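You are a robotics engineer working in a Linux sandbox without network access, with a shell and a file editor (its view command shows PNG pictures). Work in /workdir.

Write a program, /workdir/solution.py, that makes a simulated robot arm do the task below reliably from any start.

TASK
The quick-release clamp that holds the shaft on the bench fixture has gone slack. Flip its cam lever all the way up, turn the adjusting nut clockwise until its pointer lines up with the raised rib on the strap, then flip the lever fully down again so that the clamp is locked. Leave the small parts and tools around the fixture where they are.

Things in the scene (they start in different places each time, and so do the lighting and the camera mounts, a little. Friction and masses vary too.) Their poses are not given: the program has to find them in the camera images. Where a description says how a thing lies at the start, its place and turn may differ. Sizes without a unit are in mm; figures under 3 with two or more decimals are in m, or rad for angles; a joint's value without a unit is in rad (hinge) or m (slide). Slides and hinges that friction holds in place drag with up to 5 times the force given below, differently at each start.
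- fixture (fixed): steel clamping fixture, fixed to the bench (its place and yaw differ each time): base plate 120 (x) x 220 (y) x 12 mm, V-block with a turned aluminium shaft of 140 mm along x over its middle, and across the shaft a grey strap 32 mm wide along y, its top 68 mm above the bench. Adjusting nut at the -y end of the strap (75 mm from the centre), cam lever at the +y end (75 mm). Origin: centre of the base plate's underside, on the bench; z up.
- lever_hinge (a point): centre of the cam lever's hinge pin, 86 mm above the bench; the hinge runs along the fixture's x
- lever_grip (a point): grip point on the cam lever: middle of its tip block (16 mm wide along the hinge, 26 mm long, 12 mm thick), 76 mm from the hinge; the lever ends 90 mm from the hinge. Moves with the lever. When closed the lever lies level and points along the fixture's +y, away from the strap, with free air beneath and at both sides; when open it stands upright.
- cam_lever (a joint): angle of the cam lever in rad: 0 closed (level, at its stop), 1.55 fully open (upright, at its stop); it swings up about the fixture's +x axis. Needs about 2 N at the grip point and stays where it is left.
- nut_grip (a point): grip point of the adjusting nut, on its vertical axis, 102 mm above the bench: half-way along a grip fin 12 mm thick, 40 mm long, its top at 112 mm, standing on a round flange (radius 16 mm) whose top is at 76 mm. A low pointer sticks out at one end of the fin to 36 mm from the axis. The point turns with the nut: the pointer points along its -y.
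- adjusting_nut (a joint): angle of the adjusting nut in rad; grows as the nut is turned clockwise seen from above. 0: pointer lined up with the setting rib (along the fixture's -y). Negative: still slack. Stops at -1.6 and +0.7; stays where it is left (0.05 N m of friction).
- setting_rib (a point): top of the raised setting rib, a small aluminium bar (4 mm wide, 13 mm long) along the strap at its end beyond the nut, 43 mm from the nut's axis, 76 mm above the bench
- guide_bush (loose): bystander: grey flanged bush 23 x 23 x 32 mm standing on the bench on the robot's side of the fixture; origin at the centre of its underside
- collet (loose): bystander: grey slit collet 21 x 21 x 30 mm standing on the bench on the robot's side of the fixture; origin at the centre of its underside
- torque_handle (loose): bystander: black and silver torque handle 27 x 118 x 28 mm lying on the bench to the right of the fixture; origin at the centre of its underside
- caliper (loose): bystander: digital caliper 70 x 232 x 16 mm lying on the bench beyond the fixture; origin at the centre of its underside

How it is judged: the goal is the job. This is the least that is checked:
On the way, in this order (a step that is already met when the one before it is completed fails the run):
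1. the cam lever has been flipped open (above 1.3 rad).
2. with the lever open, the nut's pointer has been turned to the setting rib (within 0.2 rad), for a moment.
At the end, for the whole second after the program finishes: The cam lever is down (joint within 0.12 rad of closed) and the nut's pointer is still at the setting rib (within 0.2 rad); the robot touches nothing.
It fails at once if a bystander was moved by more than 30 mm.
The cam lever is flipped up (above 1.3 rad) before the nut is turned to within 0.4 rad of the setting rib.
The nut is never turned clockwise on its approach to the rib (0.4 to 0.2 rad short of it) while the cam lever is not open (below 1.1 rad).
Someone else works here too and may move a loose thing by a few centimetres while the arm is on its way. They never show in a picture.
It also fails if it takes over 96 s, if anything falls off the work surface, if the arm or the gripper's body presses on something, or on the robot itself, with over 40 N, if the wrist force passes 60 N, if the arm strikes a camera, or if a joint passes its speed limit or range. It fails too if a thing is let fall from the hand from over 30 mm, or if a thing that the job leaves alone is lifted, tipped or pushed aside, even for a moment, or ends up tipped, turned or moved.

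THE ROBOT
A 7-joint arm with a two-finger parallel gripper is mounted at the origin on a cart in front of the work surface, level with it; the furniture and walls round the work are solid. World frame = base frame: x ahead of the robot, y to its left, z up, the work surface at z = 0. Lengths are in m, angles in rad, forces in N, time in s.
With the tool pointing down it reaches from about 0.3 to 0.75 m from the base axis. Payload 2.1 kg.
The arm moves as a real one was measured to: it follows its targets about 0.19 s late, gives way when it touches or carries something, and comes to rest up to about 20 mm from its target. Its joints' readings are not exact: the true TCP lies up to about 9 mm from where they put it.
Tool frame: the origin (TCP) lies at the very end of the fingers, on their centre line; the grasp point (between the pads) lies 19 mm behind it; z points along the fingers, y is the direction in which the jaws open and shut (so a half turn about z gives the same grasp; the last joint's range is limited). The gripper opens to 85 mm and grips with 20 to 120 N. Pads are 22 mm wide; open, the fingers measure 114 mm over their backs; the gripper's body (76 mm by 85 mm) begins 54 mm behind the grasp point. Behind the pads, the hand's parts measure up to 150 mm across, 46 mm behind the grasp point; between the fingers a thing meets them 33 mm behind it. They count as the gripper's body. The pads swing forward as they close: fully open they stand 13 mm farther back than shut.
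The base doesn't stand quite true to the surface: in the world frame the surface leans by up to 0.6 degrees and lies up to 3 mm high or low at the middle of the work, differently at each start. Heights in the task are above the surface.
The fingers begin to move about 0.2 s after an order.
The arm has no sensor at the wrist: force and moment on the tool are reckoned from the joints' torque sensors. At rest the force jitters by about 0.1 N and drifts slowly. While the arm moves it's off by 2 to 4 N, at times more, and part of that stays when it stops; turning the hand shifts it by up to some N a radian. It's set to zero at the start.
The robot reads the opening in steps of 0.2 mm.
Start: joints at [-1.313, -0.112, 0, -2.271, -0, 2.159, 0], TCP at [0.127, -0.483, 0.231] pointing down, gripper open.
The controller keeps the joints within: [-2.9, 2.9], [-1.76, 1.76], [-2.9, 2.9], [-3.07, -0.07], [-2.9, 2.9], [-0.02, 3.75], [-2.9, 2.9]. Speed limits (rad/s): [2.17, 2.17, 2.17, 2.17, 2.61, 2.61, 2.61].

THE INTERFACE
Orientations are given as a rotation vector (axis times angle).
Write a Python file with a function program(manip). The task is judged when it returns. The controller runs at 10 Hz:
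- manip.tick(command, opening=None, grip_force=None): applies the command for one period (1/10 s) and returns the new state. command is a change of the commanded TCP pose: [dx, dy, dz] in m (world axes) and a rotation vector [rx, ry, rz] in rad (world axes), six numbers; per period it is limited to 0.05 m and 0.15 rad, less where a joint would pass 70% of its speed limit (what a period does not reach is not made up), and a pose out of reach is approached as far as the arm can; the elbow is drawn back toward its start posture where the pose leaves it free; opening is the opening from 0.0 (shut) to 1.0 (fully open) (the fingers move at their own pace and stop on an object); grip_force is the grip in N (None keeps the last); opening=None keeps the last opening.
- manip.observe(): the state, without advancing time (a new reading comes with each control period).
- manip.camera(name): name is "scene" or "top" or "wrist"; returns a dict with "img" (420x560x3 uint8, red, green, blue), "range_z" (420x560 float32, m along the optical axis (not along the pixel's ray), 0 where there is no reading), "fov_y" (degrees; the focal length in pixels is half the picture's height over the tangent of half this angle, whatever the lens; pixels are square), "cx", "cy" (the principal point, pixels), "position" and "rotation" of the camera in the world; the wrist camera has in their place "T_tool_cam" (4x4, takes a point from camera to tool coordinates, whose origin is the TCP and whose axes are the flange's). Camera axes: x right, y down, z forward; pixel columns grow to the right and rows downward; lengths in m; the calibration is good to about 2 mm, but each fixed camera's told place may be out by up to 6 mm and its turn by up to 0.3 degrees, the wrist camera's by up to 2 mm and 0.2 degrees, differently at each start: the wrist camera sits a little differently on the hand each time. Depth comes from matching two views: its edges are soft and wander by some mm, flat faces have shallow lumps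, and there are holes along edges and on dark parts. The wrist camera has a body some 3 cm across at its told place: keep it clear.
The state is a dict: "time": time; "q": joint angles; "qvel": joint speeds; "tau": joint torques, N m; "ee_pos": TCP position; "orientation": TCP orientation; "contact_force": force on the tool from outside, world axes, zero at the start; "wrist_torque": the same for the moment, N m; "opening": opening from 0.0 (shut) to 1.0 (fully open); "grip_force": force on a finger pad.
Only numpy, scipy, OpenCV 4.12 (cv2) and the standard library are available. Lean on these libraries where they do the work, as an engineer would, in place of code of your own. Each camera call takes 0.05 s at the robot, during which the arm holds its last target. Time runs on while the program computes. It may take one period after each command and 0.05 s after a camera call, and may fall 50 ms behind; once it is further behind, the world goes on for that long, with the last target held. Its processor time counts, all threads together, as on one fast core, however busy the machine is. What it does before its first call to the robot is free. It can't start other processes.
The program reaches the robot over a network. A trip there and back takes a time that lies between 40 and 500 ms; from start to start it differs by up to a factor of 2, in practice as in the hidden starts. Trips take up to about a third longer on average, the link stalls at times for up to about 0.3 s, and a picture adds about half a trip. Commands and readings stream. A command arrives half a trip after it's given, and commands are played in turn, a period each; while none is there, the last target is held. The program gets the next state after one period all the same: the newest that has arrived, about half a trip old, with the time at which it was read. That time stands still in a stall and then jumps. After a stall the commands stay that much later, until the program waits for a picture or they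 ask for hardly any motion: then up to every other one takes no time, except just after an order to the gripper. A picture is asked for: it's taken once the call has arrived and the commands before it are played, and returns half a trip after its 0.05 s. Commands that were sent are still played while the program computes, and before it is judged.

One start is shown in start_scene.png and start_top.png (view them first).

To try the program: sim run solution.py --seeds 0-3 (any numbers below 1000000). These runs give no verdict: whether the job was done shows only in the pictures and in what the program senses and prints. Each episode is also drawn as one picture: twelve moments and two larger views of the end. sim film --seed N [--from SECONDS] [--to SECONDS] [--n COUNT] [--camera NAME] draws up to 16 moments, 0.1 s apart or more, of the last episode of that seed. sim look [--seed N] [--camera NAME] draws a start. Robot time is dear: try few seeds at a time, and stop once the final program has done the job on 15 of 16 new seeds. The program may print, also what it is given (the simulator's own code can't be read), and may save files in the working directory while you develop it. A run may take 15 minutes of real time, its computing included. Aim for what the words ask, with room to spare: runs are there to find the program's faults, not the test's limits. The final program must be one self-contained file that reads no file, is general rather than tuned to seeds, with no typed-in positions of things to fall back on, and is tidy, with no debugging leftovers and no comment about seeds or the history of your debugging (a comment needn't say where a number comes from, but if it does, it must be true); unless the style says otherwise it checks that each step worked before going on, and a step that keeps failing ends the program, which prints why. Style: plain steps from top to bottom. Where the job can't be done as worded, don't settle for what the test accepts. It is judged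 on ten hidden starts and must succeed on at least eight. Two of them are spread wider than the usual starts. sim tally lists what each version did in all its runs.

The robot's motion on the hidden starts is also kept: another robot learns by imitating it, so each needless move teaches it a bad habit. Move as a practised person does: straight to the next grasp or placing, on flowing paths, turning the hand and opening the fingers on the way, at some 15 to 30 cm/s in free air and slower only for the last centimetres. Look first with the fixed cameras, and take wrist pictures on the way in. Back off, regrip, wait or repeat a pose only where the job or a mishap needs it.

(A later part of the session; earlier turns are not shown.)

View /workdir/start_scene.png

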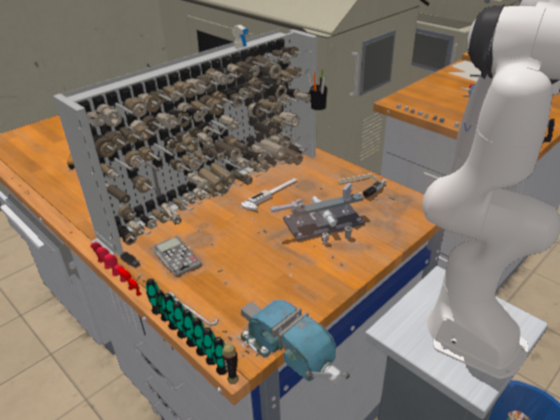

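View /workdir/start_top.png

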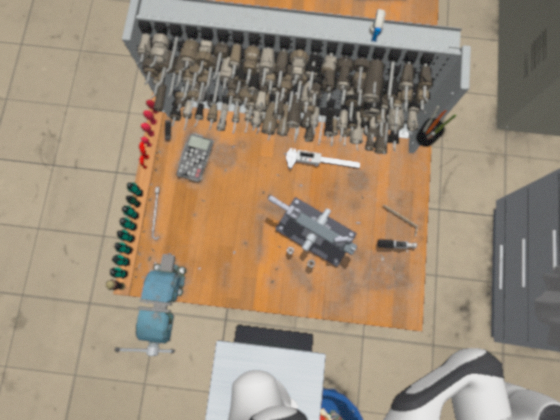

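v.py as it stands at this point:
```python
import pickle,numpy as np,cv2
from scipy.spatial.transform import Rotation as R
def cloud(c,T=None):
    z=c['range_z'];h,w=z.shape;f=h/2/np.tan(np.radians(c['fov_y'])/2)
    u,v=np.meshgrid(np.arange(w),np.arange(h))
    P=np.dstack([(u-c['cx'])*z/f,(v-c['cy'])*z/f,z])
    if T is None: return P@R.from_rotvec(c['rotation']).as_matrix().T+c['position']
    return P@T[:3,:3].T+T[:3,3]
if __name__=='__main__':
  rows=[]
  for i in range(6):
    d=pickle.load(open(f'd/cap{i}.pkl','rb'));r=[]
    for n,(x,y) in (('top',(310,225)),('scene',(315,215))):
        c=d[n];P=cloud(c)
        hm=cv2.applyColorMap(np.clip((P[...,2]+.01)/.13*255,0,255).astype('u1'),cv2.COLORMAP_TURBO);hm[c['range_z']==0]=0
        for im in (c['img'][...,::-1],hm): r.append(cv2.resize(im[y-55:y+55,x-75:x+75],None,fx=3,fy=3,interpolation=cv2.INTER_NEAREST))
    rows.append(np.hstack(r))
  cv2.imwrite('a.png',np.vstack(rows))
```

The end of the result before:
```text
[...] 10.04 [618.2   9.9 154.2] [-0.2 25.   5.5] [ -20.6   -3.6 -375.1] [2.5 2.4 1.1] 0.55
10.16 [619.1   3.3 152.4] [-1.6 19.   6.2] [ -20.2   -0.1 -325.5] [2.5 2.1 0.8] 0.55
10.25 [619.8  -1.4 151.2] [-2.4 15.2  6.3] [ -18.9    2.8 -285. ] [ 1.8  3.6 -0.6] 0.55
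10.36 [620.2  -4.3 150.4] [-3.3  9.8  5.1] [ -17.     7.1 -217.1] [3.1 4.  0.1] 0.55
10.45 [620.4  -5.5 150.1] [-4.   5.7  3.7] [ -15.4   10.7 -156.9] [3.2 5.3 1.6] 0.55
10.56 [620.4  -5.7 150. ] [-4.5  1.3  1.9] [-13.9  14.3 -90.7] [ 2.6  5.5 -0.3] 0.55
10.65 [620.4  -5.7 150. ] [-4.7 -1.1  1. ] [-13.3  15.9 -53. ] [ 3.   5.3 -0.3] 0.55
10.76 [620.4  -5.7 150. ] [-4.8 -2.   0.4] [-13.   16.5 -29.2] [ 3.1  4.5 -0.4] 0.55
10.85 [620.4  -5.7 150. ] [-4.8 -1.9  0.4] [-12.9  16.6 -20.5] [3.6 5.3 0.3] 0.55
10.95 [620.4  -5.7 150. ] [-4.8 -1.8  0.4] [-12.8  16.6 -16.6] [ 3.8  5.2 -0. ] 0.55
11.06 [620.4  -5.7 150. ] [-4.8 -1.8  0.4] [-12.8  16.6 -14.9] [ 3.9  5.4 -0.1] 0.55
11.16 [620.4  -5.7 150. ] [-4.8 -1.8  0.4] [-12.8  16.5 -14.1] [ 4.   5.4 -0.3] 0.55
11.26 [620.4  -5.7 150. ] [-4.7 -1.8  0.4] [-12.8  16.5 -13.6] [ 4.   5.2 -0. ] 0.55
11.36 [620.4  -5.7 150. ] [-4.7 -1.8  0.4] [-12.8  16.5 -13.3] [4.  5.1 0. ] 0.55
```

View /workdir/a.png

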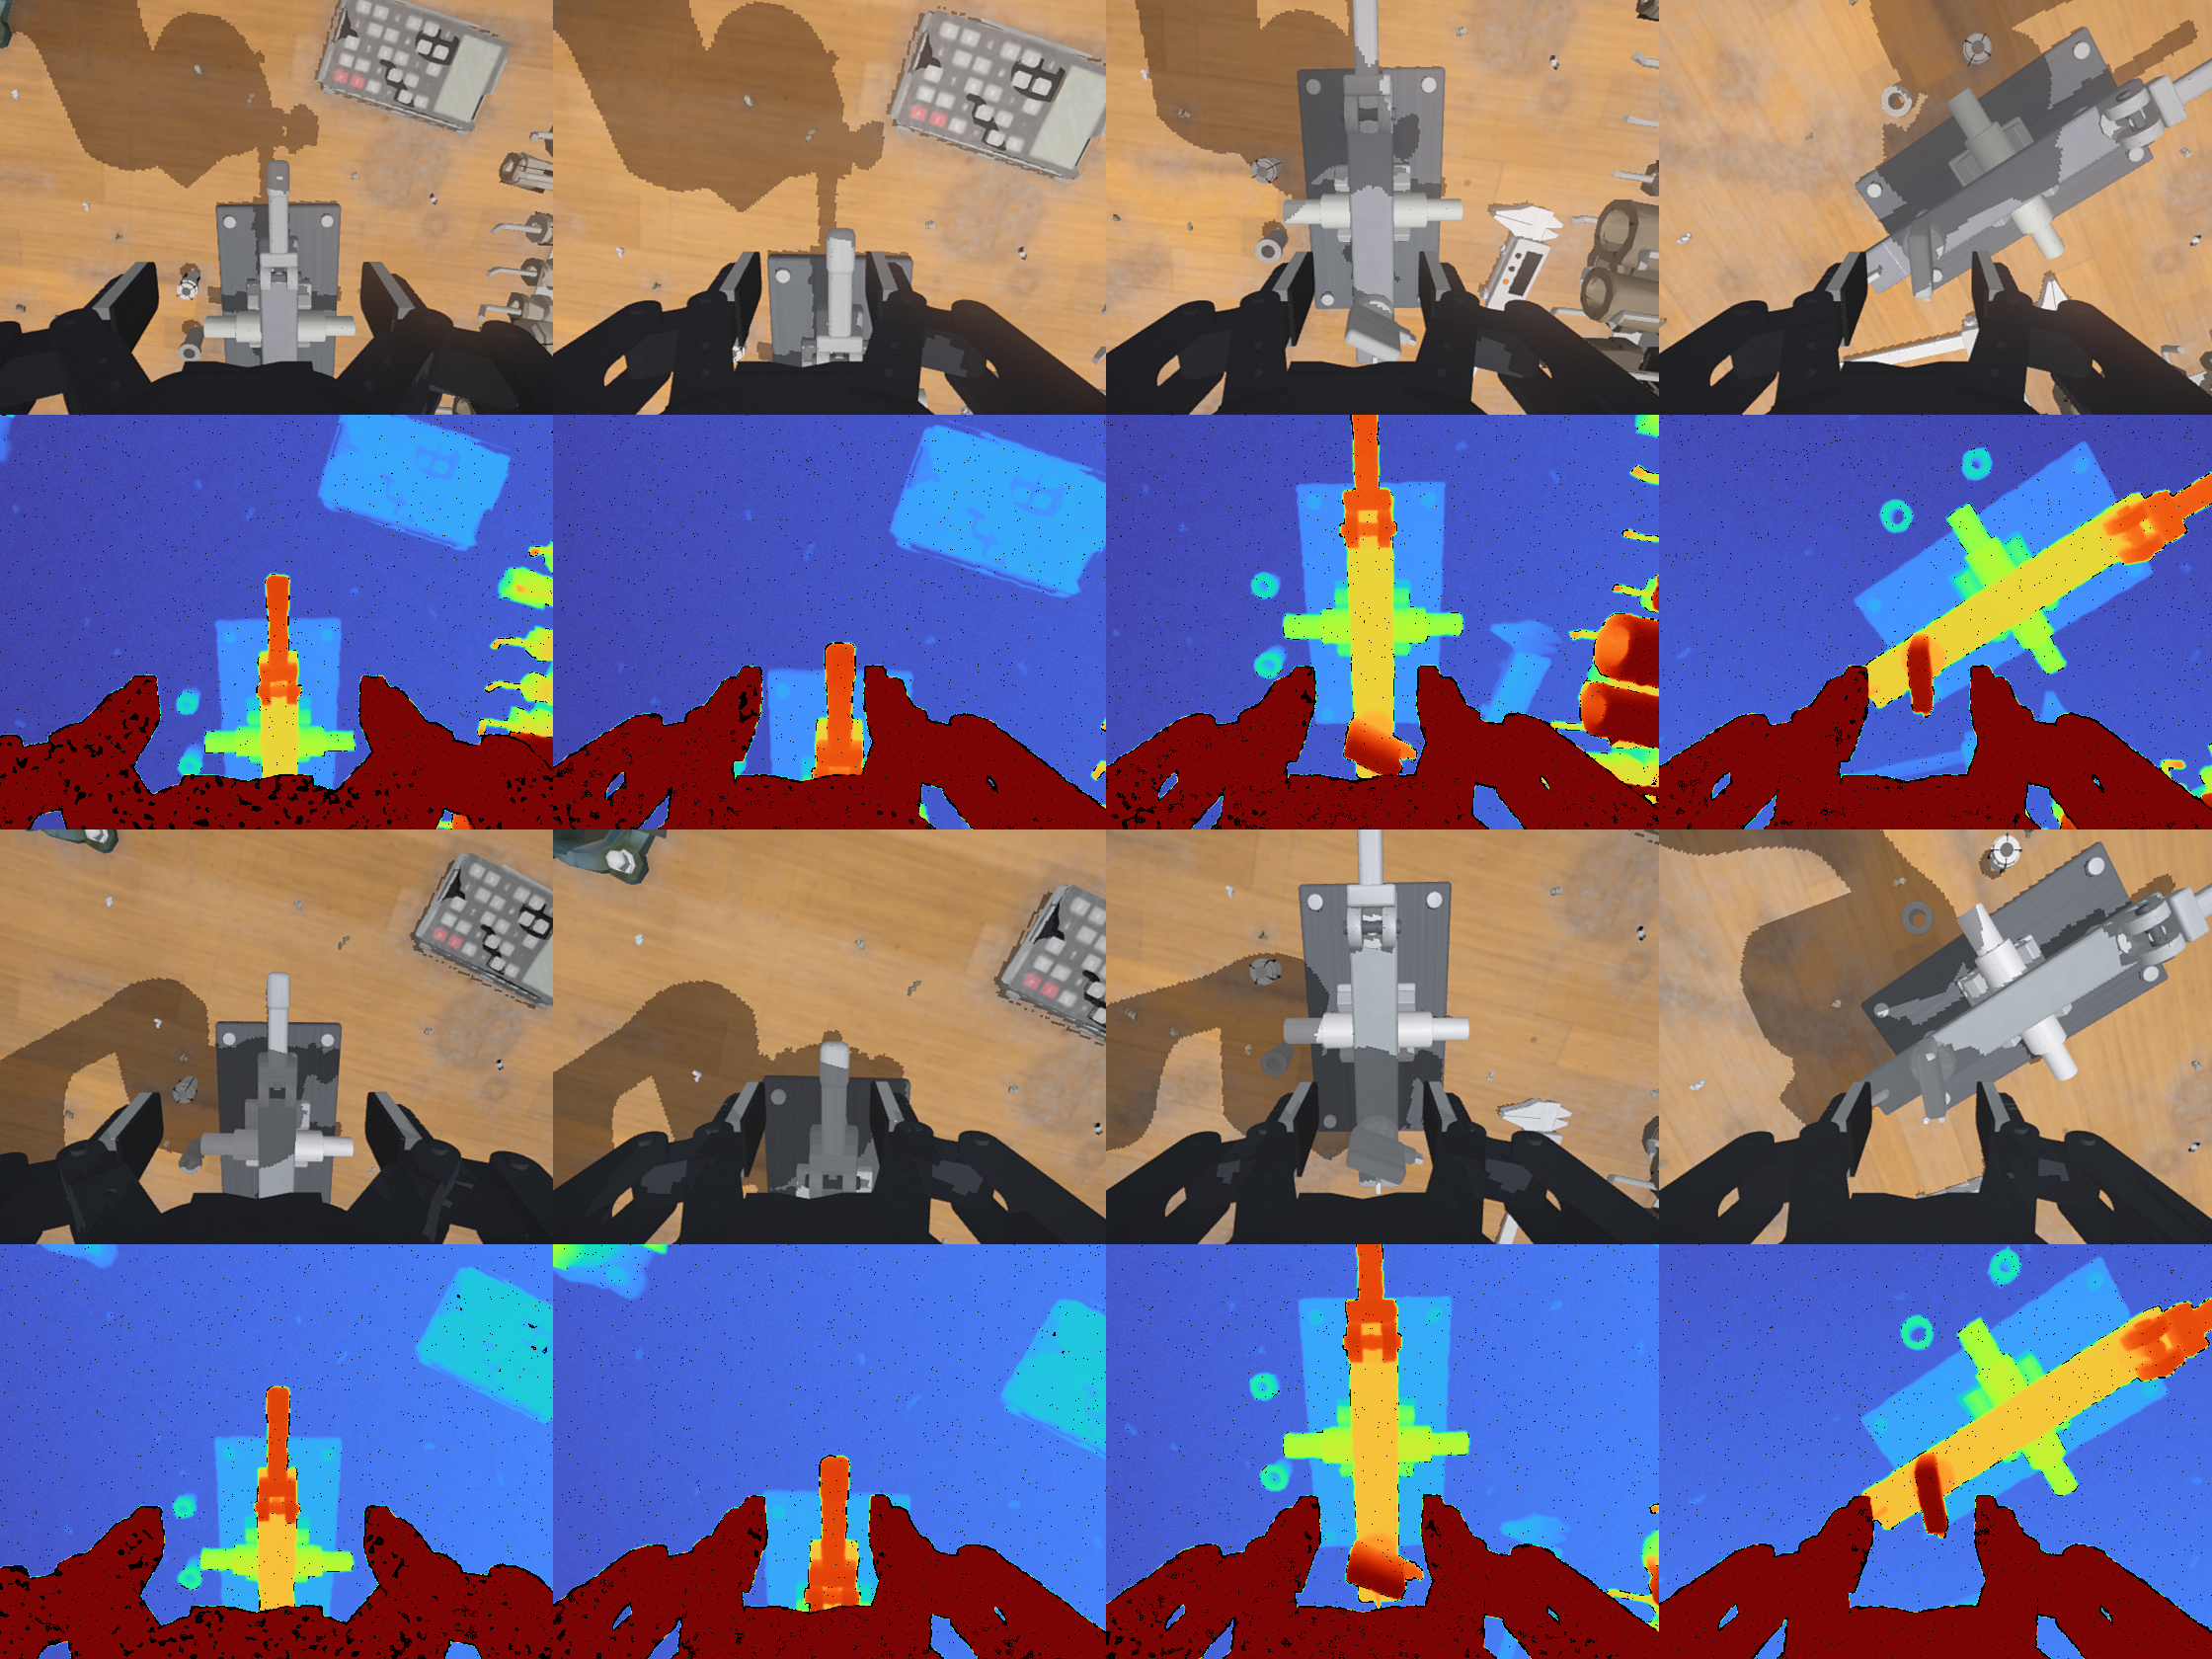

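```bash
cd /workdir; cat > v3.py <<'E'
from v import *
rows=[]
for i in (0,1):
  d=pickle.load(open(f'd/pr{i}.pkl','rb'));r=[]
  for k in (1,3,4):
    a,c,b=d['pics'][k]
    T=np.eye(4);T[:3,:3]=R.from_rotvec(b['orientation']).as_matrix();T[:3,3]=b['ee_pos'];P=cloud(c,T@c['T_tool_cam'])[c['range_z']>0]
    B=P[abs(P[:,2]-.005)<.02][::10]
    for t in (.005,.003,.002,.002):
        A=np.c_[B[:,:2],np.ones(len(B))];pl=np.linalg.lstsq(A,B[:,2],rcond=None)[0];B=B[abs(A@pl-B[:,2])<t]
    print(pl,np.r_[d['c'],1]@pl)
    n=np.r_[-pl[:2],1];n/=np.linalg.norm(n);F=R.align_vectors([n],[[0,0,1]])[0]*R.from_euler('z',d['yaw'])
    Q=F.inv().apply(P-np.r_[d['c'],np.r_[d['c'],1]@pl]);Q=Q[(Q[:,2]<.12)&(abs(Q[:,0])<.08)&(abs(Q[:,1])<.18)];Q=Q[np.argsort(Q[:,2])]
    im=np.zeros((320,720));im[((.08-Q[:,0])*2000).astype(int),((Q[:,1]+.18)*2000).astype(int)]=Q[:,2]+.005
    im=cv2.applyColorMap(np.clip(cv2.dilate(im,np.ones((2,2)))/.125*255,0,255).astype('u1'),cv2.COLORMAP_TURBO)
    s=np.zeros((260,720,3),'u1');s[((.12-Q[:,2].clip(-.009))*2000).astype(int),((Q[:,1]+.18)*2000).astype(int)]=255
    e=np.zeros((260,720,3),'u1');e[((.12-Q[:,2].clip(-.009))*2000).astype(int),((Q[:,0]+.18)*2000).astype(int)]=255
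    for m in (im,s,e): m[::40,:,2]=140;m[:,::40,2]=140
    r.append(np.vstack([im,s,e]))
  rows.append(np.hstack(r))
cv2.imwrite('a.png',np.vstack(rows))
E
python3 v3.py
```

View /workdir/a.png

```text
[ 0.0103181  -0.00010206 -0.00430913] 0.0019758800061606034
[ 0.01064753 -0.00527931 -0.00393149] 0.002199612460398504
[ 0.01193887 -0.00858741 -0.00524916] 0.0014427012736124107
[ 0.01628036  0.00481024 -0.00220813] 0.007173617055436089
[ 0.01634197  0.00131784 -0.00229106] 0.00688672543650469
[ 0.01889454 -0.00326342 -0.00438943] 0.005895343437971175
```

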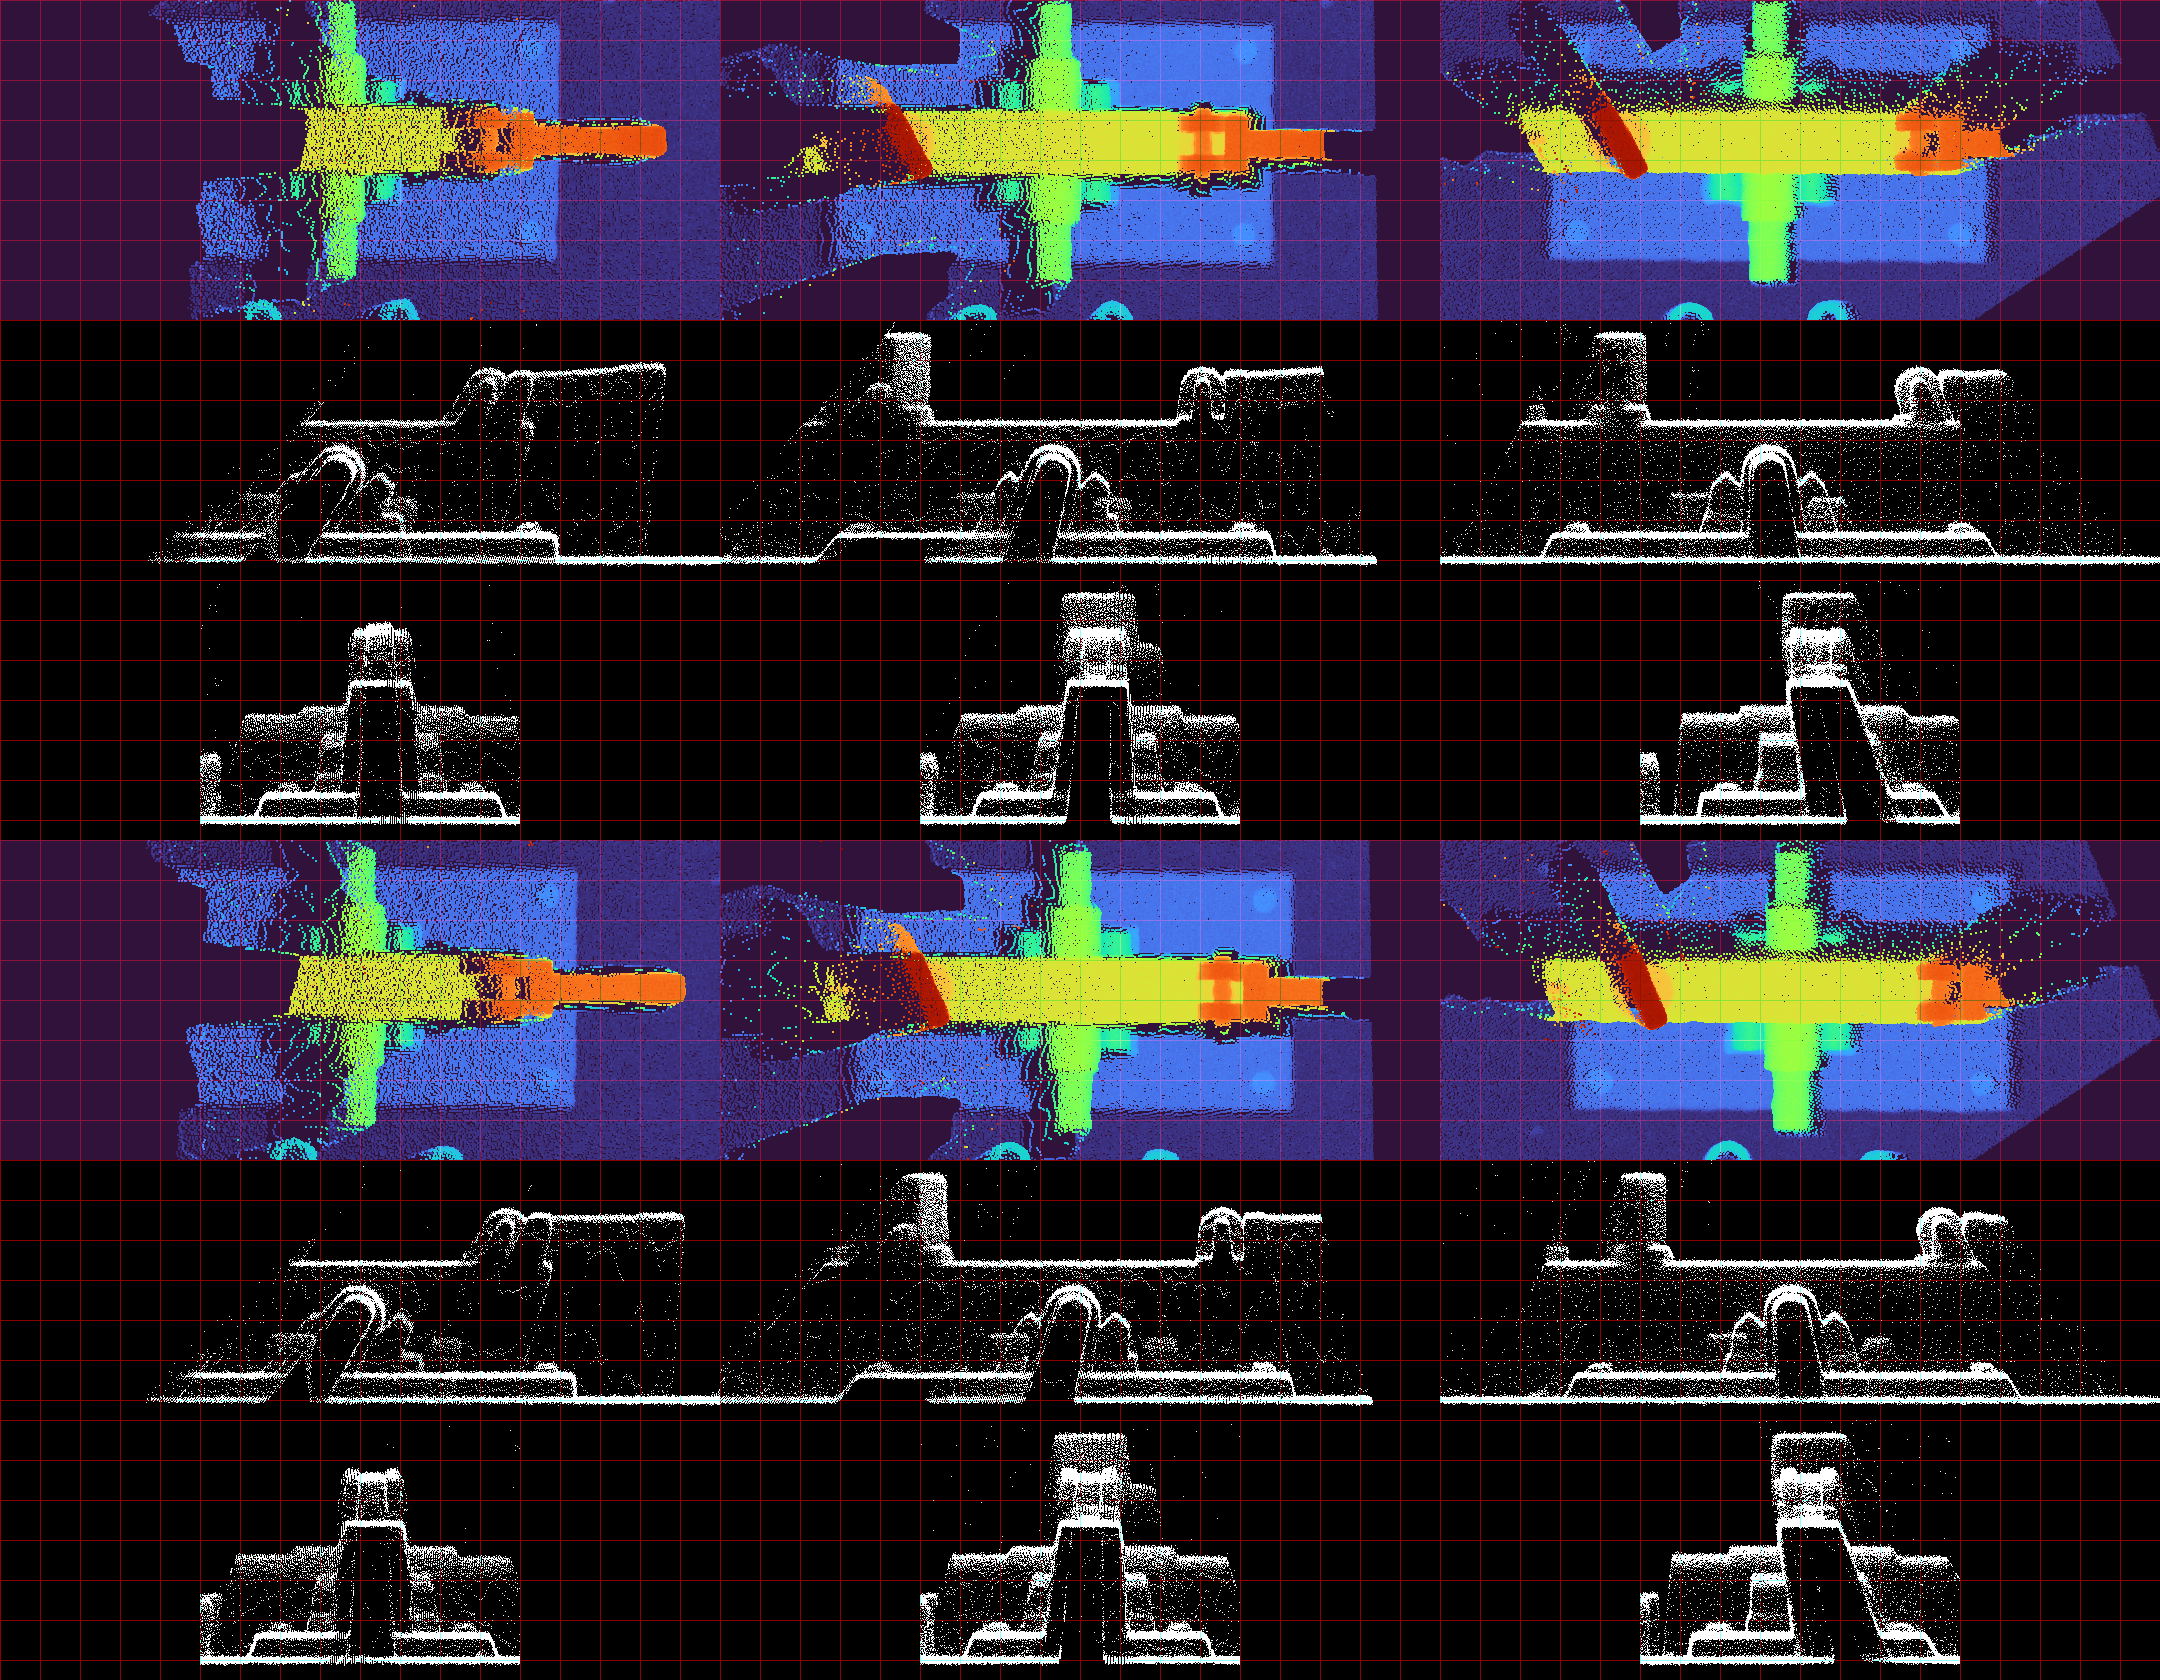

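```bash
cd /workdir; cat > solution.py <<'E'
"""Re-set a quick-release clamp: lever up, nut to the rib, lever down.

The hand points down throughout. It pinches the lever's tip with the jaws along
the hinge, so the tip swivels between the pads while the hand follows the arc.
"""
from collections import deque

import cv2
import numpy as np
from scipy.optimize import least_squares
from scipy.spatial.transform import Rotation

# The fixture, in its own frame (m, rad).
HINGE = np.array([0.0, 0.075, 0.086])
NUT = np.array([0.0, -0.075, 0.102])
GRIP_RADIUS = 0.076
LEVER_LENGTH = 0.090
LEVER_OPEN = 1.55
TIP_WIDTH = 0.016
FIN_WIDTH = 0.012

# The robot.
PERIOD = 0.1
STROKE = 0.085
PAD_DEPTH = np.array([0.0, 0.0, 0.019])  # from the TCP up to the middle of the pads
JAWS_CLEAR = 0.6                         # opening that passes round lever and fin
FREE_SPEED = 0.28
TURN_SPEED = 1.2
LEVER_GRIP = 35.0
NUT_GRIP = 60.0
FORCE_LIMIT = 40.0
TRIES = 3


class StepFailed(Exception):
    """A step cannot be completed; the message says why."""


class Frame:
    """A pose in the world."""

    def __init__(self, origin, rotation):
        self.origin, self.rotation = np.asarray(origin, float), rotation

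    def to_world(self, points):
        return points @ self.rotation.as_matrix().T + self.origin

    def to_local(self, points):
        return (points - self.origin) @ self.rotation.as_matrix()

    def moved(self, x, y, yaw):
        return Frame(self.to_world(np.array([x, y, 0.0])), self.rotation * about_z(yaw))


def about_z(angle):
    return Rotation.from_rotvec([0.0, 0.0, angle])


def tool_frame(state):
    return Frame(state["ee_pos"], Rotation.from_rotvec(state["orientation"]))


# ---------------------------------------------------------------- seeing

def camera_points(picture, max_step, stride):
    """The picture's points in camera axes, without holes and soft depth edges."""
    depth = picture["range_z"]
    kernel = np.ones((3, 3), np.uint8)
    nearest = cv2.erode(np.where(depth > 0, depth, np.float32(99)), kernel)
    valid = (depth > 0) & (cv2.dilate(depth, kernel) - nearest < max_step)
    rows, cols = (stride * index for index in np.nonzero(valid[::stride, ::stride]))
    z = depth[rows, cols]
    focal = depth.shape[0] / 2 / np.tan(np.radians(picture["fov_y"]) / 2)
    return np.c_[(cols - picture["cx"]) * z / focal, (rows - picture["cy"]) * z / focal, z]


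def wrist_points(manip):
    """World points seen by the wrist camera, without the gripper's own."""
    picture = manip.camera("wrist")
    state = manip.observe()
    mount = picture["T_tool_cam"]
    points = camera_points(picture, 0.008, 2) @ mount[:3, :3].T + mount[:3, 3]
    x, y, z = points.T
    fingers = (z < 0.004) & (abs(x) < 0.025) & (abs(y) > 0.012)
    return tool_frame(state).to_world(points[~fingers & (z > -0.046)])


def thinned(points, count):
    return points[::max(1, len(points) // count)]


def settle_on_bench(frame, points):
    """The frame, lifted and tilted so that its xy plane lies on the bench."""
    local = frame.to_local(thinned(points, 8000))
    local = local[abs(local[:, 2]) < 0.025]
    if len(local) < 300:
        raise StepFailed("the bench is not in view")
    terms = np.c_[local[:, :2], np.ones(len(local))]
    plane = np.array([0.0, 0.0, np.percentile(local[:, 2], 30)])
    for band in (0.008, 0.005, 0.004, 0.003):
        flat = abs(terms @ plane - local[:, 2]) < band
        plane = np.linalg.lstsq(terms[flat], local[flat, 2], rcond=None)[0]
    return Frame(frame.to_world(np.array([0.0, 0.0, plane[2]])),
                 frame.rotation * Rotation.from_rotvec([plane[1], -plane[0], 0.0]))


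def fixture_distance(points):
    """Signed distance from points in the fixture's frame to its fixed parts and the bench."""
    x, y, z = points.T
    x = abs(x)

    def solid(*sides):
        sides = np.array(sides)
        return np.sqrt((np.maximum(sides, 0) ** 2).sum(0)) + np.minimum(sides.max(0), 0)

    from_shaft = np.hypot(y, z - 0.043)
    return np.min([
        z,                                                                  # bench
        solid(x - 0.060, abs(y) - 0.110, z - 0.012),                        # base plate
        solid(x - 0.070, from_shaft - 0.010),                               # shaft's ends
        solid(x - 0.030, from_shaft - 0.013),                               # shaft's middle
        solid(x - 0.016, abs(y + 0.015) - 0.110, abs(z - 0.062) - 0.006),   # strap
        solid(x - 0.014, np.hypot(y - HINGE[1], z - HINGE[2]) - 0.010),     # cam
    ], axis=0)


def fit_fixture(guess, points):
    """The fixture's frame that fits the points best, starting from a guess."""
    frame = settle_on_bench(guess, points)
    local = frame.to_local(points)
    x, y, z = local.T
    near = (abs(x) < 0.075) & (abs(y) < 0.135) & (abs(z - 0.045) < 0.053)
    moving = (z > 0.072) & (abs(y - HINGE[1]) > 0.014)
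    local = thinned(local[near & ~moving], 2000)
    if len(local) < 300:
        raise StepFailed("the fixture is not in view")

    def misfit(pose):
        return fixture_distance(Frame([pose[0], pose[1], 0.0], about_z(pose[2])).to_local(local))

    pose = np.zeros(3)
    for scale in (0.005, 0.0015):
        fit = least_squares(misfit, pose, loss="cauchy", f_scale=scale,
                            x_scale=[0.01, 0.01, 0.1], ftol=1e-4, max_nfev=12)
        pose = fit.x
    raised = local[:, 2] > 0.03
    if raised.sum() < 20 or np.median(abs(fit.fun[raised])) > 0.004:
        raise StepFailed("what the camera sees does not fit the fixture")
    return frame.moved(*pose)


def find_fixture(picture):
    """The fixture's frame and the world points, from a fixed camera's picture."""
    camera = Frame(picture["position"], Rotation.from_rotvec(picture["rotation"]))
    points = camera.to_world(camera_points(picture, 0.08, 1))
    points = points[(points[:, 0] > 0.2) & (np.hypot(points[:, 0], points[:, 1]) < 0.9)]
    bench = settle_on_bench(Frame(np.zeros(3), Rotation.identity()), points)
    local = bench.to_local(points)
    high = local[(local[:, 2] > 0.06) & (local[:, 2] < 0.18)]

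    # Seen from above, strap and lever make one narrow bar about 0.29 m long.
    cells = tuple(((high[:, :2] + 1.0) / 0.005).astype(int).T)
    grid = np.zeros((400, 400), np.uint8)
    grid[cells] = 1
    labels = cv2.connectedComponents(cv2.dilate(grid, np.ones((3, 3), np.uint8)))[1][cells]
    for label in np.nonzero(np.bincount(labels) > 150)[0]:
        bar = high[labels == label]
        centre = bar[:, :2].mean(0)
        axes = np.linalg.svd(bar[:, :2] - centre, full_matrices=False)[2]
        along, across = axes @ (bar[:, :2] - centre).T
        if not (0.24 < np.ptp(along) < 0.33 and across.std() < 0.016):
            continue
        ends = [np.median(bar[side * along > (side * along).max() - 0.025, 2]) for side in (1, -1)]
        side = 1 if ends[0] > ends[1] else -1  # the lever's end is the higher one
        ahead = side * axes[0]
        origin = centre + ahead * ((side * along).max() - HINGE[1] - LEVER_LENGTH)
        return fit_fixture(bench.moved(*origin, np.arctan2(-ahead[0], ahead[1])), points), points
    raise StepFailed("the fixture was not found")


def see_lever(fixture, points):
    """The lever's angle."""
    x, y, z = (fixture.to_local(points) - HINGE).T
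    radius = np.hypot(y, z)
    lever = (abs(x) < 0.008) & (radius > 0.035) & (radius < 0.095) & (z > -0.01) & (y > -0.025)
    if lever.sum() < 15:
        raise StepFailed("the lever is not in view")
    y, z = y[lever], z[lever]

    def misfit(angle):
        along, across = y * np.cos(angle) + z * np.sin(angle), z * np.cos(angle) - y * np.sin(angle)
        return np.maximum(abs(across) - 0.006, along - LEVER_LENGTH)

    # The face in view is the upper one of a low lever and the outer one of a raised lever.
    middle = np.median(np.arctan2(z, y))
    start = middle - 0.09 if middle < 1.2 else middle + 0.09
    return least_squares(misfit, [start], loss="cauchy", f_scale=0.002).x[0]


def see_nut(fixture, points):
    """The nut's angle, from the direction of the top of its fin."""
    local = fixture.to_local(points) - NUT
    top = local[(np.hypot(local[:, 0], local[:, 1]) < 0.03) & (abs(local[:, 2] - 0.009) < 0.006), :2]
    if len(top) < 15:
        raise StepFailed("the nut is not in view")
    x, y = np.linalg.svd(top - top.mean(0), full_matrices=False)[2][0]
    # The fin looks alike after a half turn, but the stops leave it only one reading.
    return (np.arctan2(x, y) + 2.0) % np.pi - 2.0


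# ---------------------------------------------------------------- moving

def hand_rotation(fixture, nut_angle=0.0):
    """Pointing down, with the jaws across the nut's fin; at 0 they lie along the hinge."""
    return fixture.rotation * about_z(-np.pi / 2 - nut_angle) * Rotation.from_rotvec([np.pi, 0, 0])


def lever_point(angle):
    """Where the TCP is, in the fixture's frame, when it holds the lever at this angle."""
    return HINGE + GRIP_RADIUS * np.array([0.0, np.cos(angle), np.sin(angle)]) - PAD_DEPTH


def progress(duration, start=0.4, stop=0.6):
    """The share of a move done after each period: ease in, cruise, ease out."""
    total = max(duration + (start + stop) / 2, start + stop)
    time = (np.arange(int(np.ceil(total / PERIOD))) + 0.5) * PERIOD
    ramp = np.minimum(1, np.minimum(time / start, (time[-1] + PERIOD / 2 - time) / stop))
    speed = np.sin(ramp * np.pi / 2) ** 2
    return np.cumsum(speed) / speed.sum()


class Arm:
    """Follows paths, trimming out the offset at which the arm trails its target."""

    def __init__(self, manip):
        self.manip = manip
        self.state = manip.observe()
        self.goal = self.sent = tool_frame(self.state)
        self.recent = deque([self.goal.origin] * 6, maxlen=6)
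        self.trim = np.zeros(3)
        self.opening, self.grip = None, None

    def step(self, position, rotation, free=True):
        """One period toward a pose. The trim is held while the hand is not free."""
        self.goal = Frame(position, rotation)
        target = Frame(position + self.trim, rotation)
        command = np.r_[target.origin - self.sent.origin,
                        (target.rotation * self.sent.rotation.inv()).as_rotvec()]
        self.state = self.manip.tick(command, self.opening, self.grip)
        self.sent = target
        self.recent.append(position)
        if free:
            # The reading belongs to a goal of some periods ago: take the nearest of them.
            past = np.linspace(self.recent[0], self.recent[3], 13) - self.state["ee_pos"]
            error = past[np.argmin(np.linalg.norm(past, axis=1))]
            self.trim = np.clip(self.trim + 0.17 * np.clip(error, -0.01, 0.01), -0.02, 0.02)
            if np.linalg.norm(self.state["contact_force"]) > FORCE_LIMIT:
                raise StepFailed("the hand ran into something")

    def hold(self, periods, free=True):
        for _ in range(periods):
            self.step(self.goal.origin, self.goal.rotation, free)

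    def glide(self, corners, rotation, speed=FREE_SPEED, turn_from=0.0):
        """Move on a curve that rounds the corners and ends at the last, turning on the way."""
        curve = np.array([self.goal.origin, *corners])[:, None, :]
        share = np.linspace(0, 1, 60)[:, None]
        while len(curve) > 1:
            curve = curve[:-1] * (1 - share) + curve[1:] * share
        curve = curve[0]
        length = np.r_[0, np.cumsum(np.linalg.norm(np.diff(curve, axis=0), axis=1))]
        first = self.goal.rotation
        turn = (rotation * first.inv()).as_rotvec()
        duration = max(length[-1] / speed, np.linalg.norm(turn) / TURN_SPEED / (1 - turn_from))
        for done in progress(duration):
            position = np.array([np.interp(done * length[-1], length, axis) for axis in curve.T])
            turned = max(0.0, (done - turn_from) / (1 - turn_from))
            self.step(position, Rotation.from_rotvec(turned * turn) * first)

    def arrive(self, tolerance=0.003):
        """Wait until the hand is at its goal."""
        for _ in range(25):
            if np.linalg.norm(self.state["ee_pos"] - self.goal.origin) < tolerance:
                return
            self.hold(1)

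    def look(self):
        points = wrist_points(self.manip)
        self.state = self.manip.observe()
        return points

    def holds(self, width):
        return abs(self.state["opening"] * STROKE - width) < 0.005

    def grasp(self, width, force):
        """Shut the jaws; True if they stop on something of this width."""
        self.opening, self.grip = 0.0, force
        for _ in range(20):
            self.hold(1, free=False)
            if self.state["grip_force"] > 0.5 * force and self.state["opening"] * STROKE < width + 0.005:
                break
        return self.holds(width)

    def release(self):
        """Open the jaws and let the target come back to the hand, so that it does not spring away."""
        self.opening = JAWS_CLEAR
        self.hold(3, free=False)


# ---------------------------------------------------------------- the job

def swing_lever(arm, fixture, start, end):
    """Carry the held lever along its arc."""
    rotation = hand_rotation(fixture)
    sign = np.sign(end - start)
    for done in progress(abs(end - start) * GRIP_RADIUS / 0.10):
        arm.step(fixture.to_world(lever_point(start + done * (end - start))), rotation, free=False)
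    arm.hold(5, free=False)
    for k in range(1, 9):
        arm.step(fixture.to_world(lever_point(end + sign * 0.025 * k)), rotation, free=False)
    arm.hold(5, free=False)
    arm.goal = Frame(fixture.to_world(lever_point(end)), rotation)
    arm.hold(2, free=False)


def program(manip):
    arm = Arm(manip)
    fixture, points = find_fixture(manip.camera("top"))
    nut = see_nut(fixture, points)
    print('top', fixture.origin, nut)
    arm.opening = JAWS_CLEAR
    arm.glide([fixture.to_world(np.array([0, 0.0, 0.22])), fixture.to_world(np.array([0, 0.115, 0.15]))], hand_rotation(fixture))
    arm.hold(1)
    points = arm.look()
    fixture = fit_fixture(fixture, points)
    lever = see_lever(fixture, points)
    print('wrist', fixture.origin, lever)
    grip = lever_point(lever)
    arm.glide([fixture.to_world(grip + [0, 0, 0.05]), fixture.to_world(grip)], hand_rotation(fixture), 0.15)
    arm.arrive()
    print(arm.grasp(TIP_WIDTH, LEVER_GRIP))
    swing_lever(arm, fixture, lever, LEVER_OPEN)
    arm.release()
    lever = see_lever(fixture, arm.look())
    print('lever', lever)
    arm.glide([fixture.to_world(np.array([0, -0.075, 0.14]))], hand_rotation(fixture, nut), turn_from=0.25)
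    arm.hold(1)
    points = arm.look()
    f2 = fit_fixture(fixture, points)
    nut = see_nut(f2, points)
    print('wrist', f2.origin, nut)
    grip = f2.to_world(NUT - PAD_DEPTH + [0, 0, 0.004])
    arm.glide([grip], hand_rotation(f2, nut), 0.15)
    arm.arrive()
    print(arm.grasp(FIN_WIDTH, NUT_GRIP))
    for done in progress(abs(nut) / 1.0):
        arm.step(grip, hand_rotation(f2, nut * (1 - done)), free=False)
    arm.hold(4, free=False)
    arm.release()
    print('nut', see_nut(f2, arm.look()))
    grip = lever_point(lever)
    arm.glide([fixture.to_world(np.array([0, -0.05, grip[2]])), fixture.to_world(grip)], hand_rotation(fixture))
    arm.arrive()
    print(arm.grasp(TIP_WIDTH, LEVER_GRIP))
    swing_lever(arm, fixture, lever, 0.0)
    arm.release()
    print('lever', see_lever(fixture, arm.look()))
    arm.glide([fixture.to_world(np.array([0, 0.13, 0.16]))], hand_rotation(fixture))
    arm.hold(3)
    points = arm.look()
    print('lever', see_lever(fit_fixture(fixture, points), points))
E
cat > t1.py <<'E'
from solution import *
import pickle,time
np.set_printoptions(precision=4,suppress=True)
def sh(f): return f.origin,f.rotation.as_euler('xyz')
for i in range(6):
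    d=pickle.load(open(f'd/cap{i}.pkl','rb'));t=time.time();f,p=find_fixture(d['top']);print(*sh(f),see_nut(f,p),see_lever(f,p),time.time()-t)
class M:
    def camera(s,n): return s.c
    def observe(s): return s.b
for i in (0,1):
    d=pickle.load(open(f'd/pr{i}.pkl','rb'));f,p=find_fixture(d['top']);print('top',*sh(f))
    for a,c,b in d['pics']:
        m=M();m.c=c;m.b=b;t=time.time();p=wrist_points(m);g=fit_fixture(f,p);r=[]
        for fn in (see_nut,see_lever):
            try:r.append(round(fn(g,p),3))
            except StepFailed as e:r.append(None)
        print(*sh(g),r,round(time.time()-t,3))
E
OMP_NUM_THREADS=1 python3 t1.py
```

```text
Traceback (most recent call last):
  File "/workdir/t1.py", line 6, in <module>
    d=pickle.load(open(f'd/cap{i}.pkl','rb'));t=time.time();f,p=find_fixture(d['top']);print(*sh(f),see_nut(f,p),see_lever(f,p),time.time()-t)
                                                                ~~~~~~~~~~~~^^^^^^^^^^
  File "/workdir/solution.py", line 177, in find_fixture
    return fit_fixture(bench.moved(*origin, np.arctan2(-ahead[0], ahead[1])), points), points
           ~~~~~~~~~~~^^^^^^^^^^^^^^^^^^^^^^^^^^^^^^^^^^^^^^^^^^^^^^^^^^^^^^^^^^^^^^^
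  File "/workdir/solution.py", line 148, in fit_fixture
    raise StepFailed("what the camera sees does not fit the fixture")
solution.StepFailed: what the camera sees does not fit the fixture
```

```bash
cd /workdir; sed 's/^    if raised.sum() < 20 or.*/    print("  res",raised.sum(),np.median(abs(fit.fun[raised])),np.median(fit.fun[raised]),pose)\n    if 0:/' solution.py > s2.py; sed 's/from solution/from s2/' t1.py > t2.py;OMP_NUM_THREADS=1 python3 t2.py
```

```text
  res 387 0.022689536142234686 0.022689536142234686 [-0.037   0.0002 -0.0034]
Traceback (most recent call last):
  File "/workdir/t2.py", line 6, in <module>
    d=pickle.load(open(f'd/cap{i}.pkl','rb'));t=time.time();f,p=find_fixture(d['top']);print(*sh(f),see_nut(f,p),see_lever(f,p),time.time()-t)
                                                                                                    ~~~~~~~^^^^^
  File "/workdir/s2.py", line 206, in see_nut
    raise StepFailed("the nut is not in view")
s2.StepFailed: the nut is not in view
```

```bash
cd /workdir; cat > t3.py <<'E'
import solution as S, pickle,numpy as np
from solution import *
def ff(g,p):
    f=settle_on_bench(g,p);print(g.origin,f.origin,f.rotation.as_euler('xyz'));l=f.to_local(p);x,y,z=l.T
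    l=l[(abs(x)<.075)&(abs(y)<.135)&(abs(z-.045)<.053)];print(len(l),np.histogram(l[:,2],np.arange(-.01,.1,.005))[0]); print(l[l[:,2]>.06].mean(0))
    for dx in np.arange(-.04,.03,.01): print(dx,np.log1p((fixture_distance(l-[dx,0,0])/.005)**2).mean())
S.fit_fixture=ff
find_fixture(pickle.load(open('d/cap0.pkl','rb'))['top'])
E
python3 t3.py
```

```text
[0.41051169 0.45404538 0.00420233] [0.41051062 0.4540422  0.00456004] [ 0.00305779  0.00951539 -1.57896213]
3082 [  82  801 1036  260   86   70   55   28   45   34   32   43   45   43
   42   55   38   59   63   69   62]
[ 0.00050349 -0.0073135   0.08027191]
-0.04 1.1141876252087064
-0.03 1.103567869230905
-0.019999999999999997 1.0800910900179317
-0.009999999999999995 1.103842830566792
6.938893903907228e-18 1.2200640953795907
0.010000000000000009 1.3323028849224137
0.02000000000000001 1.4658855707369398
0.030000000000000006 1.614872426184326
```

```bash
cd /workdir; python3 - <<'E'
s=open('solution.py').read()
s=s.replace("""        return fit_fixture(bench.moved(*origin, np.arctan2(-ahead[0], ahead[1])), points), points
""","""        try:
            return fit_fixture(bench.moved(*origin, np.arctan2(-ahead[0], ahead[1])), points), points
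        except StepFailed:
            continue  # some other long thing
""")
open('solution.py','w').write(s)
E
sed 's/^    if raised.sum() < 20 or.*/    print("  res",raised.sum(),np.median(abs(fit.fun[raised])),pose)\n&/' solution.py > s2.py;OMP_NUM_THREADS=1 python3 t2.py
```

```text
  res 387 0.022689536142234686 [-0.037   0.0002 -0.0034]
  res 1123 0.002596516199558473 [0.0021 0.     0.0147]
[0.5447 0.042  0.0011] [ 0.01   -0.0002 -0.3026] -0.8891956003237897 -0.03057529620775656 0.07653570175170898
  res 385 0.03302924989082913 [ 0.056  -0.0109 -0.0001]
  res 1139 0.0025595214782375576 [ 0.0002 -0.0014  0.0062]
[ 0.6097  0.0674 -0.0103] [0.0047 0.0068 0.1479] -1.0505266191481113 0.01720835408263441 0.07350850105285645
  res 392 0.013588414957533736 [0.0259 0.0015 0.0873]
  res 1096 0.0023465037330135255 [0.003  0.0018 0.0083]
[ 0.5183 -0.0067 -0.0019] [ 0.0006 -0.0084 -0.182 ] -0.4628463664723279 -0.01548393740085078 0.0720057487487793
  res 424 0.023172120505595382 [ 0.0437  0.0106 -0.1322]
  res 581 0.002524612646953866 [ 0.0011 -0.0006 -0.0023]
[0.5573 0.0683 0.0052] [ 0.0068 -0.0023  0.2626] -1.1988771932098112 -0.044049943527027215 0.06213021278381348
  res 395 0.019772500359236937 [ 0.0364 -0.0039 -0.165 ]
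  res 596 0.002543340468224171 [ 0.0019 -0.0003  0.0063]
[ 0.4653  0.0289 -0.003 ] [ 0.0084  0.0035 -0.1699] -1.018652931562893 -0.010716667072405848 0.06162524223327637
  res 1076 0.0026712952442079895 [0.002  0.0038 0.0216]
[ 0.5942 -0.0143 -0.0012] [0.0001 0.0084 0.0767] -0.5054415417173628 -0.00408573425817022 0.037700653076171875
  res 385 0.03302924989082913 [ 0.056  -0.0109 -0.0001]
  res 1139 0.0025595214782375576 [ 0.0002 -0.0014  0.0062]
top [ 0.6097  0.0674 -0.0103] [0.0047 0.0068 0.1479]
  res 764 0.0009123130536326919 [ 0.0124 -0.011   0.0045]
[0.6236 0.0582 0.0026] [-0.0059 -0.0111  0.1524] [None, np.float64(0.059)] 0.033
  res 775 0.0008592125507006412 [ 0.0102 -0.0103  0.0061]
[0.6213 0.0587 0.002 ] [-0.0017 -0.0095  0.154 ] [None, np.float64(0.058)] 0.032
  res 366 0.006711843177761141 [ 0.0103 -0.0086  0.0364]
Traceback (most recent call last):
  File "/workdir/t2.py", line 13, in <module>
    m=M();m.c=c;m.b=b;t=time.time();p=wrist_points(m);g=fit_fixture(f,p);r=[]
                                                        ~~~~~~~~~~~^^^^^
  File "/workdir/s2.py", line 149, in fit_fixture
    raise StepFailed("what the camera sees does not fit the fixture")
s2.StepFailed: what the camera sees does not fit the fixture
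```

```bash
cd /workdir; cat > t3.py <<'E'
from s2 import *
import pickle
np.set_printoptions(precision=4,suppress=True)
class M:
    def camera(s,n): return s.c
    def observe(s): return s.b
rows=[]
for i in (0,1):
    d=pickle.load(open(f'd/pr{i}.pkl','rb'));f,p=find_fixture(d['top']);r=[]
    for a,c,b in d['pics'][1:]:
        m=M();m.c=c;m.b=b;p=wrist_points(m);g=fit_fixture(f,p);print(g.origin,g.rotation.as_euler('xyz'))
        for fn in (see_nut,see_lever):
            try:print(fn.__name__,fn(g,p))
            except StepFailed as e:pass
        Q=g.to_local(p);Q=Q[(abs(Q[:,0])<.079)&(abs(Q[:,1])<.179)&(Q[:,2]<.119)];Q=Q[np.argsort(Q[:,2])];e=fixture_distance(Q)
        col=cv2.applyColorMap(np.clip(128+e/.006*128,0,255).astype('u1'),cv2.COLORMAP_TURBO)[:,0]
        im=np.zeros((240+200,540,3),'u1');im[((.08-Q[:,0])*1500).astype(int),((Q[:,1]+.18)*1500).astype(int)]=col
        im[240+((.12-Q[:,2].clip(-.01))*1500).astype(int),((Q[:,1]+.18)*1500).astype(int)]=col
        r.append(cv2.dilate(im,np.ones((2,2))))
    rows.append(np.hstack(r))
cv2.imwrite('a.png',np.vstack(rows))
E
sed -i 's/^    if raised.sum() < 20 or.*/    if np.median(abs(fit.fun[raised]))>.01:/' s2.py; python3 t3.py
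```

View /workdir/a.png

```text
  res 385 0.03302924989082913 [ 0.056  -0.0109 -0.0001]
  res 1139 0.0025595214782375576 [ 0.0002 -0.0014  0.0062]
  res 775 0.0008592125507006412 [ 0.0102 -0.0103  0.0061]
[0.6213 0.0587 0.002 ] [-0.0017 -0.0095  0.154 ]
see_lever 0.05792428553257356
  res 366 0.006711843177761141 [ 0.0103 -0.0086  0.0364]
[0.6212 0.0604 0.0023] [-0.0016 -0.0106  0.1843]
see_lever 0.057774177682420116
  res 654 0.0009704266219015944 [ 0.0079 -0.0118  0.01  ]
[0.6193 0.0568 0.0023] [-0.0067 -0.0096  0.1579]
see_nut -1.048782252331657
see_lever 0.04787041942957349
  res 737 0.0007570307429646313 [ 0.0104 -0.0127  0.0076]
[0.6219 0.0563 0.0017] [-0.0104 -0.0105  0.1555]
see_nut -1.0589229192463208
see_lever 0.037671031080862165
  res 424 0.023172120505595382 [ 0.0437  0.0106 -0.1322]
  res 581 0.002524612646953866 [ 0.0011 -0.0006 -0.0023]
  res 551 0.0007564150224907504 [ 0.0059 -0.0017  0.0036]
[0.5635 0.0682 0.0073] [ 0.0004 -0.017   0.2662]
see_lever -0.004351852794760391
  res 353 0.00177023562038911 [ 0.0044 -0.0015  0.0055]
[0.5619 0.0681 0.0071] [ 0.0009 -0.0176  0.268 ]
see_lever -0.004423842127308207
  res 708 0.0007806039319112369 [ 0.0048 -0.0026  0.0162]
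[0.5627 0.0671 0.007 ] [-0.0032 -0.0161  0.2787]
see_nut -1.1517133830914834
see_lever -0.01959709193069421
  res 836 0.0006788779798697396 [ 0.0044 -0.0029  0.017 ]
[0.5623 0.0667 0.006 ] [-0.0085 -0.0174  0.2796]
see_nut -1.1654782289575483
```

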